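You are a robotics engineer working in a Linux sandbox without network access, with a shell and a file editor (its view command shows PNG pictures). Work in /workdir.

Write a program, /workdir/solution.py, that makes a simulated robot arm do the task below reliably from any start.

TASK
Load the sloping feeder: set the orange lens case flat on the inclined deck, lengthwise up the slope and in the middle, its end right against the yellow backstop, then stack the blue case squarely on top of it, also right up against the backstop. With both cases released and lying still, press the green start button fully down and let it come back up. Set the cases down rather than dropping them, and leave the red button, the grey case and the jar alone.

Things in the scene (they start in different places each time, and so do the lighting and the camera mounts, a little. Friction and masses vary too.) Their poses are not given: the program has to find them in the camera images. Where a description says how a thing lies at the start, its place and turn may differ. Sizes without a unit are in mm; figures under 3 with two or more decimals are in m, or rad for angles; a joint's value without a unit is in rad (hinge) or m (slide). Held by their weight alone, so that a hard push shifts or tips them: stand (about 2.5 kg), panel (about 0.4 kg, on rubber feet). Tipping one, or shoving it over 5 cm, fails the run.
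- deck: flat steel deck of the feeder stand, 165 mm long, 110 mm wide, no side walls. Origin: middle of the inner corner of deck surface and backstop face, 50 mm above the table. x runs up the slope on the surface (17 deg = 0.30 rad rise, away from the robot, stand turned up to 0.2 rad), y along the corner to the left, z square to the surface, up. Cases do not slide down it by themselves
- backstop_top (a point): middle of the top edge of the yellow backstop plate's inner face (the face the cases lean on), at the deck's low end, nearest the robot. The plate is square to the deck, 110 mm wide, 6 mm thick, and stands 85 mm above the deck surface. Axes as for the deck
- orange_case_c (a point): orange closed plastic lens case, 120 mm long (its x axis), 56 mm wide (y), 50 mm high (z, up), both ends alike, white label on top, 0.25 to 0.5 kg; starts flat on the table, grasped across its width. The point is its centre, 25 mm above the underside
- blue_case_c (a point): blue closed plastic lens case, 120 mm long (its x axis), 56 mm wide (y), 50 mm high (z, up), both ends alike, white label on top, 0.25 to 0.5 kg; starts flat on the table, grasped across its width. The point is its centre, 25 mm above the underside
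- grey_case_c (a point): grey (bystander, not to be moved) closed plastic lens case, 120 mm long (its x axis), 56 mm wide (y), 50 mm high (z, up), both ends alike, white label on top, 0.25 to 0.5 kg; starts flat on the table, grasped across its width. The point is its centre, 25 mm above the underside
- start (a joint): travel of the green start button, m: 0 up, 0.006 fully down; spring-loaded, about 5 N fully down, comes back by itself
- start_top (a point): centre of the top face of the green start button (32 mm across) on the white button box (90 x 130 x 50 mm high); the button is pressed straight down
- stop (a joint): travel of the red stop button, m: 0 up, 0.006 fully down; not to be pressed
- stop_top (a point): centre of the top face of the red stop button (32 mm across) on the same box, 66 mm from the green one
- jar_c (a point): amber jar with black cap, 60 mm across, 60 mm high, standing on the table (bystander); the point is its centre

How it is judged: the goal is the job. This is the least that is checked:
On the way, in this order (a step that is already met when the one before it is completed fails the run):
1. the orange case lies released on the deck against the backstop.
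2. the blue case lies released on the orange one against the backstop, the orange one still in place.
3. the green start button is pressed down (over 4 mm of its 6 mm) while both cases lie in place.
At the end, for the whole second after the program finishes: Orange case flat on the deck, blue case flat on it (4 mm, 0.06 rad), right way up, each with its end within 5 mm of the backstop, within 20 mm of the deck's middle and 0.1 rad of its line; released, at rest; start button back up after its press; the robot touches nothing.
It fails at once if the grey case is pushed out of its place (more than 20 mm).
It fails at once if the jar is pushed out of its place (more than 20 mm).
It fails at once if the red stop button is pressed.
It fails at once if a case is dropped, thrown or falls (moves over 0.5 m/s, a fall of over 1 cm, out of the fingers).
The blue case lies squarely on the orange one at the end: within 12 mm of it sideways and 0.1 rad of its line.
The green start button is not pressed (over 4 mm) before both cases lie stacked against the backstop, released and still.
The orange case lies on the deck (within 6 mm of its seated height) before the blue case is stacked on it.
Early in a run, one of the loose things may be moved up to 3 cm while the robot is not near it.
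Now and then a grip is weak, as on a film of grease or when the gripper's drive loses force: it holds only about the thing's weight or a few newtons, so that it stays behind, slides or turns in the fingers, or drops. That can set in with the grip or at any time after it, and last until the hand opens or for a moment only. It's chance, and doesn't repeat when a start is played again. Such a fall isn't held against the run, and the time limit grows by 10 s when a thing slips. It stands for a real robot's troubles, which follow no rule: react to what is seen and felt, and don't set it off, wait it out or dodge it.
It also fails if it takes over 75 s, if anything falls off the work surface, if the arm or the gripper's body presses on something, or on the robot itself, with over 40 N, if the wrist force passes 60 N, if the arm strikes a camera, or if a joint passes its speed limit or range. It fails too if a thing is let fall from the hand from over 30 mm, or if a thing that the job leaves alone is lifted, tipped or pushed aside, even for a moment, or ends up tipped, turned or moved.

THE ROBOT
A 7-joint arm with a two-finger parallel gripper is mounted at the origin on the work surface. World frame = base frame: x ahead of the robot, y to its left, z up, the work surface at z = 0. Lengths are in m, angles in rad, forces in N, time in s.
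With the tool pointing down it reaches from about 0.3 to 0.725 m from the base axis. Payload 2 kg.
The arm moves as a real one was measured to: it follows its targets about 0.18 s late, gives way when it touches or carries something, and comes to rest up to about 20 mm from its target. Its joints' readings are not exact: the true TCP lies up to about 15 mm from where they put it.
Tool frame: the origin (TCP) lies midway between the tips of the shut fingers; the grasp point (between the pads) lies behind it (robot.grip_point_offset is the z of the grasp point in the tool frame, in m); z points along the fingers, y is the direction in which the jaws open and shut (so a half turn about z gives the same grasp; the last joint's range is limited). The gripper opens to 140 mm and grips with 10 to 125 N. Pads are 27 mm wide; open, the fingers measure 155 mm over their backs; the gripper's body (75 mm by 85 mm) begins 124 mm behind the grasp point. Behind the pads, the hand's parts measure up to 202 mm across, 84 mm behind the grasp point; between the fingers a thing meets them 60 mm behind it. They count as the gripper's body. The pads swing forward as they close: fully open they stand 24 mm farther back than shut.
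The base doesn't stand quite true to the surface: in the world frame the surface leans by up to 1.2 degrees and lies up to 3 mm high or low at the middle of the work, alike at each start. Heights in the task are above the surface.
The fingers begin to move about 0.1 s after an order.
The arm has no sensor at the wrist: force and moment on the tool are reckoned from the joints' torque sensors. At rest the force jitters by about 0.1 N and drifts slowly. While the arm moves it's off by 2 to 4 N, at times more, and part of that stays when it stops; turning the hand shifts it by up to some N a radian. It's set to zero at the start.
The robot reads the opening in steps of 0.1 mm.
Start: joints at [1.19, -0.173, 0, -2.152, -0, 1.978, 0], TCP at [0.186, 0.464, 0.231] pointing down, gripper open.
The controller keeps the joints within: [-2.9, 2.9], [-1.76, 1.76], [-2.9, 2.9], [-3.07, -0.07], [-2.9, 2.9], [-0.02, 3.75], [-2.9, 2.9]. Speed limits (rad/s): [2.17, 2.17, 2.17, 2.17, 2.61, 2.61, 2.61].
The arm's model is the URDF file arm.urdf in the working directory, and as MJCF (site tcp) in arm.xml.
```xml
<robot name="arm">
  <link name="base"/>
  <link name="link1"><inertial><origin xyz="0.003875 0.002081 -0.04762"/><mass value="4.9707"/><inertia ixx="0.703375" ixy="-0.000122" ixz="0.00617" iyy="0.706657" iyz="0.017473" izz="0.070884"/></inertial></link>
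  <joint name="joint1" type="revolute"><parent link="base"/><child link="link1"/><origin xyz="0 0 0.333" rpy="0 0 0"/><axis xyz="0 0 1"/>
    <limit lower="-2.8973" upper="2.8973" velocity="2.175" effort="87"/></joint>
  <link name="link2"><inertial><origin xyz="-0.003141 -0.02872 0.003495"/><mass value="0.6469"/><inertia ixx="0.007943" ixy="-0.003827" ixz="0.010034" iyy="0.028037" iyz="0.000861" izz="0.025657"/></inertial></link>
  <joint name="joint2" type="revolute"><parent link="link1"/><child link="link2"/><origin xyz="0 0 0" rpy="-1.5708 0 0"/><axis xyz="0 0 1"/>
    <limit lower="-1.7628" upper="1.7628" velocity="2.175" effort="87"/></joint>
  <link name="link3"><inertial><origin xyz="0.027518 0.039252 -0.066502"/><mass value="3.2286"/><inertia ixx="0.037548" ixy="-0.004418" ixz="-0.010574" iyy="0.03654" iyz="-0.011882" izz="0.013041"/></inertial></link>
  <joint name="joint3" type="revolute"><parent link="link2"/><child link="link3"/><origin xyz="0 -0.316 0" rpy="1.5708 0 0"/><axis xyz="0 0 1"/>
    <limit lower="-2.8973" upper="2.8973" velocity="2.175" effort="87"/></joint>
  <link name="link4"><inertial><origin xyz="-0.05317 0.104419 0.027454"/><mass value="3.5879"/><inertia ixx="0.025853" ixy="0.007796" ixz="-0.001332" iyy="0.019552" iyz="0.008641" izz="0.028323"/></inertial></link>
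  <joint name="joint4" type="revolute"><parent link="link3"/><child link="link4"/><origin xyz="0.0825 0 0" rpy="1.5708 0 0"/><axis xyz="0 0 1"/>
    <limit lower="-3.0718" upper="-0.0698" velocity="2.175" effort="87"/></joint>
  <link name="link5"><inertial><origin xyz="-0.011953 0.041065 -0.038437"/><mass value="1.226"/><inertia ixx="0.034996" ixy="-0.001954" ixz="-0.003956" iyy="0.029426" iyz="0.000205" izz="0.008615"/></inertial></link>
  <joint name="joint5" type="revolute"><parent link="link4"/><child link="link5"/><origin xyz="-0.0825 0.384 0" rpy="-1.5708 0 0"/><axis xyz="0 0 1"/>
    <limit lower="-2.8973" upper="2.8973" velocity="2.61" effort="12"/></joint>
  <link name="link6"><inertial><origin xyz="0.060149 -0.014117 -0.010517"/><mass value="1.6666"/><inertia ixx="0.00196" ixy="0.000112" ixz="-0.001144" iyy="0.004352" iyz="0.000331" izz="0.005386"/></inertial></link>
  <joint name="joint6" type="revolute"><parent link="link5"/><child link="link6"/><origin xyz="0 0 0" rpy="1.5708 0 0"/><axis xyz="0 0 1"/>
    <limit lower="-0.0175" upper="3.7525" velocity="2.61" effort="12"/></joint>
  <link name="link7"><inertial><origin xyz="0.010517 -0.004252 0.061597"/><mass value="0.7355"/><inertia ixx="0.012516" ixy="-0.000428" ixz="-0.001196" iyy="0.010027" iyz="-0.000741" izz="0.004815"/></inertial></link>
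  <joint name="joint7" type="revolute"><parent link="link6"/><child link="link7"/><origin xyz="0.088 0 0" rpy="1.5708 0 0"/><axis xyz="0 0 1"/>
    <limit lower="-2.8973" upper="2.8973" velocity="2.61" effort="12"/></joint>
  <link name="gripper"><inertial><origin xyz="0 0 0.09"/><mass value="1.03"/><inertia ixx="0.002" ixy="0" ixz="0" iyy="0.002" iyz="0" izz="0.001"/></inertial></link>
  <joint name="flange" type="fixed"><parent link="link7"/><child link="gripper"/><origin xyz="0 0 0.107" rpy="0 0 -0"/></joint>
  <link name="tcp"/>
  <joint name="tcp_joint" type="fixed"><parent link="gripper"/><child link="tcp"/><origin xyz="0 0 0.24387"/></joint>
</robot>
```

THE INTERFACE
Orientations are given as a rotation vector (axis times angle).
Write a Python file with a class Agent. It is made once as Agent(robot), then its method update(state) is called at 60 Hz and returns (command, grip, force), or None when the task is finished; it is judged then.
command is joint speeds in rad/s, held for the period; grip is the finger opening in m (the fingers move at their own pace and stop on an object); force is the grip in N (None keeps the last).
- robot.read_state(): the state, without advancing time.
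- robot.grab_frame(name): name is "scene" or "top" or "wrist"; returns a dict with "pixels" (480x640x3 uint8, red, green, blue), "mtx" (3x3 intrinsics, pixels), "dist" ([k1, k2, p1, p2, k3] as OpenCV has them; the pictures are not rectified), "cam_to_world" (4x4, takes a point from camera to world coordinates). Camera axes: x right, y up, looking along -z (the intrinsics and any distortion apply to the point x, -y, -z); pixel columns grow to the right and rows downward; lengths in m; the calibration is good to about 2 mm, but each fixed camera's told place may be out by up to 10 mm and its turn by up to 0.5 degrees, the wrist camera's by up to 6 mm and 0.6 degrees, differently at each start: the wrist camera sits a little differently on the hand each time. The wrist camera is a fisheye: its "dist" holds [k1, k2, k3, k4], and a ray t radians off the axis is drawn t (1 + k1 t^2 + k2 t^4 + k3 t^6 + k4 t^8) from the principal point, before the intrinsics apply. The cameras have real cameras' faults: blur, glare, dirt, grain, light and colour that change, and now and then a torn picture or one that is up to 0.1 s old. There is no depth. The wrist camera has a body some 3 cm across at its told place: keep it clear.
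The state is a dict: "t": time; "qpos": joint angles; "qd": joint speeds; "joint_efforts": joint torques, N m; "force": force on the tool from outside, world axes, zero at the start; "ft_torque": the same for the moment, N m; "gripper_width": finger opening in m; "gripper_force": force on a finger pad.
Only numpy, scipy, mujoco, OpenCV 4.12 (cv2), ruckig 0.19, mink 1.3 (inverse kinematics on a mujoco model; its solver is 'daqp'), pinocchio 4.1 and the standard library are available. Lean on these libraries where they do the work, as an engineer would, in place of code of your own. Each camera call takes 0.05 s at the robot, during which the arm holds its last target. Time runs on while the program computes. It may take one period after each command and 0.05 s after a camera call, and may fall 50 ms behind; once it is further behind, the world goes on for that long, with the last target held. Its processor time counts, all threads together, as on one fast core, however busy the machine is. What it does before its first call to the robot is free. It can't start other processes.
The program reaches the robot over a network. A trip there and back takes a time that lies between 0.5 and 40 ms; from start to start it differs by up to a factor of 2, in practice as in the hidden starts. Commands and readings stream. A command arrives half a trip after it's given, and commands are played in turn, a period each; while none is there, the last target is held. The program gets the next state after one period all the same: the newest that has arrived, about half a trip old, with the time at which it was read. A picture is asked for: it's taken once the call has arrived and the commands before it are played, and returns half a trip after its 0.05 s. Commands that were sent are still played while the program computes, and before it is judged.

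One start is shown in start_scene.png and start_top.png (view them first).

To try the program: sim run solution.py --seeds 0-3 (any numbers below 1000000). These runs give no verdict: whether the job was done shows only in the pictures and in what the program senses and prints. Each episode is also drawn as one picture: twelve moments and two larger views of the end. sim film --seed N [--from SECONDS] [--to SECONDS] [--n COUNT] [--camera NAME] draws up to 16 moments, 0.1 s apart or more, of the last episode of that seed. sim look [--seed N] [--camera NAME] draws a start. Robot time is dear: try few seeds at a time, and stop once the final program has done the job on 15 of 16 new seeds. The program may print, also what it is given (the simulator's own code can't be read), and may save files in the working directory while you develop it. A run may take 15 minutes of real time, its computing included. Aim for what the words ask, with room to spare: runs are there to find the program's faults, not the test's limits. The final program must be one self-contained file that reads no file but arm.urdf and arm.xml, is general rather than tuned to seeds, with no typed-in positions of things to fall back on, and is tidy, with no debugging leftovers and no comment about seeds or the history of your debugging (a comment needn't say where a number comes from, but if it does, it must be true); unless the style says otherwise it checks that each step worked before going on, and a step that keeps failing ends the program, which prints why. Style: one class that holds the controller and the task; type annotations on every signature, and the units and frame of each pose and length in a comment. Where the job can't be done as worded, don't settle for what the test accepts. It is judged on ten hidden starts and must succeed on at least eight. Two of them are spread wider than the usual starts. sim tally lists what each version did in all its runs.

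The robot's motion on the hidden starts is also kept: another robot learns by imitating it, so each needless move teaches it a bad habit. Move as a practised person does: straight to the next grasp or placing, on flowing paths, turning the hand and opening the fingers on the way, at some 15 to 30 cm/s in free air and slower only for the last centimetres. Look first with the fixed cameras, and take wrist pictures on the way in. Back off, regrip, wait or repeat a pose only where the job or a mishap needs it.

```bash
cd /workdir; ls -la; cat arm.xml; sim --help; nproc
```

View /workdir/start_scene.png

View /workdir/start_top.png

```text
total 772
drwxr-xr-x  3 agent agent   4096 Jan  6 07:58 .
drwxr-xr-x 23 root  root    4096 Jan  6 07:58 ..
-rw-r--r--  1 agent agent   3564 Jan  1  1970 arm.urdf
-rw-r--r--  1 agent agent   2534 Jan  1  1970 arm.xml
drwxr-xr-x  2 agent agent   4096 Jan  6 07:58 pics
-rw-r--r--  1 agent agent 472357 Jan  1  1970 start_scene.png
-rw-r--r--  1 agent agent 291883 Jan  1  1970 start_top.png
<mujoco model="arm">
  <compiler angle="radian" eulerseq="XYZ"/>
  <worldbody>
    <body name="link1" pos="0 0 0.333" euler="0 0 0">
      <joint name="joint1" axis="0 0 1" range="-2.8973 2.8973" armature="0.161"/>
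      <inertial pos="0.003875 0.002081 -0.04762" mass="4.9707" fullinertia="0.703375 0.706657 0.070884 -0.000122 0.00617 0.017473"/>
      <body name="link2" pos="0 0 0" euler="-1.5708 0 0">
        <joint name="joint2" axis="0 0 1" range="-1.7628 1.7628" armature="0.236"/>
        <inertial pos="-0.003141 -0.02872 0.003495" mass="0.6469" fullinertia="0.007943 0.028037 0.025657 -0.003827 0.010034 0.000861"/>
        <body name="link3" pos="0 -0.316 0" euler="1.5708 0 0">
          <joint name="joint3" axis="0 0 1" range="-2.8973 2.8973" armature="0.154"/>
          <inertial pos="0.027518 0.039252 -0.066502" mass="3.2286" fullinertia="0.037548 0.03654 0.013041 -0.004418 -0.010574 -0.011882"/>
          <body name="link4" pos="0.0825 0 0" euler="1.5708 0 0">
            <joint name="joint4" axis="0 0 1" range="-3.0718 -0.0698" armature="0.104"/>
            <inertial pos="-0.05317 0.104419 0.027454" mass="3.5879" fullinertia="0.025853 0.019552 0.028323 0.007796 -0.001332 0.008641"/>
            <body name="link5" pos="-0.0825 0.384 0" euler="-1.5708 0 0">
              <joint name="joint5" axis="0 0 1" range="-2.8973 2.8973" armature="0.0567"/>
              <inertial pos="-0.011953 0.041065 -0.038437" mass="1.226" fullinertia="0.034996 0.029426 0.008615 -0.001954 -0.003956 0.000205"/>
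              <body name="link6" pos="0 0 0" euler="1.5708 0 0">
                <joint name="joint6" axis="0 0 1" range="-0.0175 3.7525" armature="0.0485"/>
                <inertial pos="0.060149 -0.014117 -0.010517" mass="1.6666" fullinertia="0.00196 0.004352 0.005386 0.000112 -0.001144 0.000331"/>
                <body name="link7" pos="0.088 0 0" euler="1.5708 0 0">
                  <joint name="joint7" axis="0 0 1" range="-2.8973 2.8973" armature="0.033"/>
                  <inertial pos="0.010517 -0.004252 0.061597" mass="0.7355" fullinertia="0.012516 0.010027 0.004815 -0.000428 -0.001196 -0.000741"/>
                  <body name="gripper" pos="0 0 0.107" euler="0 0 -0">
                    <inertial pos="0 0 0.090" mass="1.03" diaginertia="0.002 0.002 0.001"/>
                    <site name="tcp" pos="0 0 0.24387"/>
                  </body>
                </body>
              </body>
            </body>
          </body>
        </body>
      </body>
    </body>
  </worldbody>
</mujoco>usage: sim [-h] {run,look,film,tally} ...

positional arguments:
  {run,look,film,tally}

options:
  -h, --help            show this help message and exit
4
```

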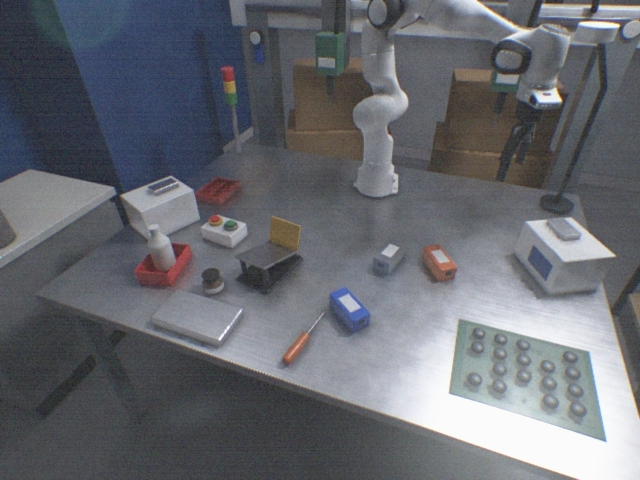

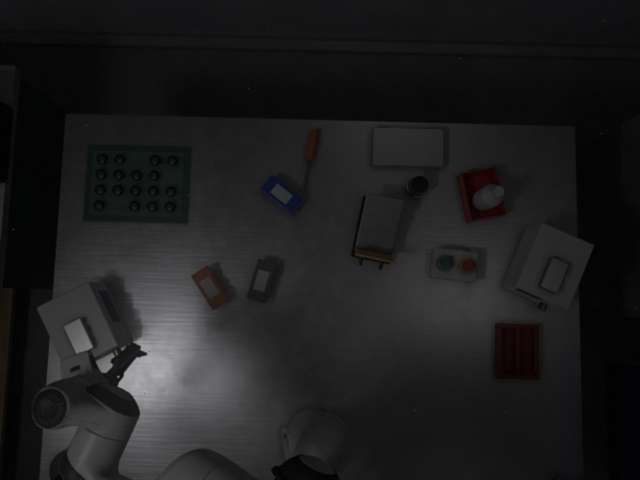

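```bash
cd /workdir; sim run --help; sim look --help; sim film --help; sim tally; ls pics; for s in 1 2 3; do sim look --seed $s; done; sim look --seed 1 --camera wrist; ls pics; python -V; python -c "import matplotlib"
```

```text
usage: sim run [-h] [--seeds SEEDS] [--film] program

positional arguments:
  program

options:
  -h, --help     show this help message and exit
  --seeds SEEDS
  --film
usage: sim look [-h] [--seed SEED] [--camera CAMERA]

options:
  -h, --help       show this help message and exit
  --seed SEED
  --camera CAMERA
usage: sim film [-h] [--seed SEED] [--from START] [--to STOP] [--n N]
                [--camera CAMERA]

options:
  -h, --help       show this help message and exit
  --seed SEED
  --from START
  --to STOP
  --n N
  --camera CAMERA
no runs yet
picture: /workdir/pics/look_1.png
picture: /workdir/pics/look_2.png
picture: /workdir/pics/look_3.png
picture: /workdir/pics/look_4.png
look_1.png
look_2.png
look_3.png
look_4.png
Python 3.13.15
Traceback (most recent call last):
  File "<string>", line 1, in <module>
    import matplotlib
ModuleNotFoundError: No module named 'matplotlib'
```

View /workdir/pics/look_1.png

View /workdir/pics/look_2.png

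View /workdir/pics/look_4.png

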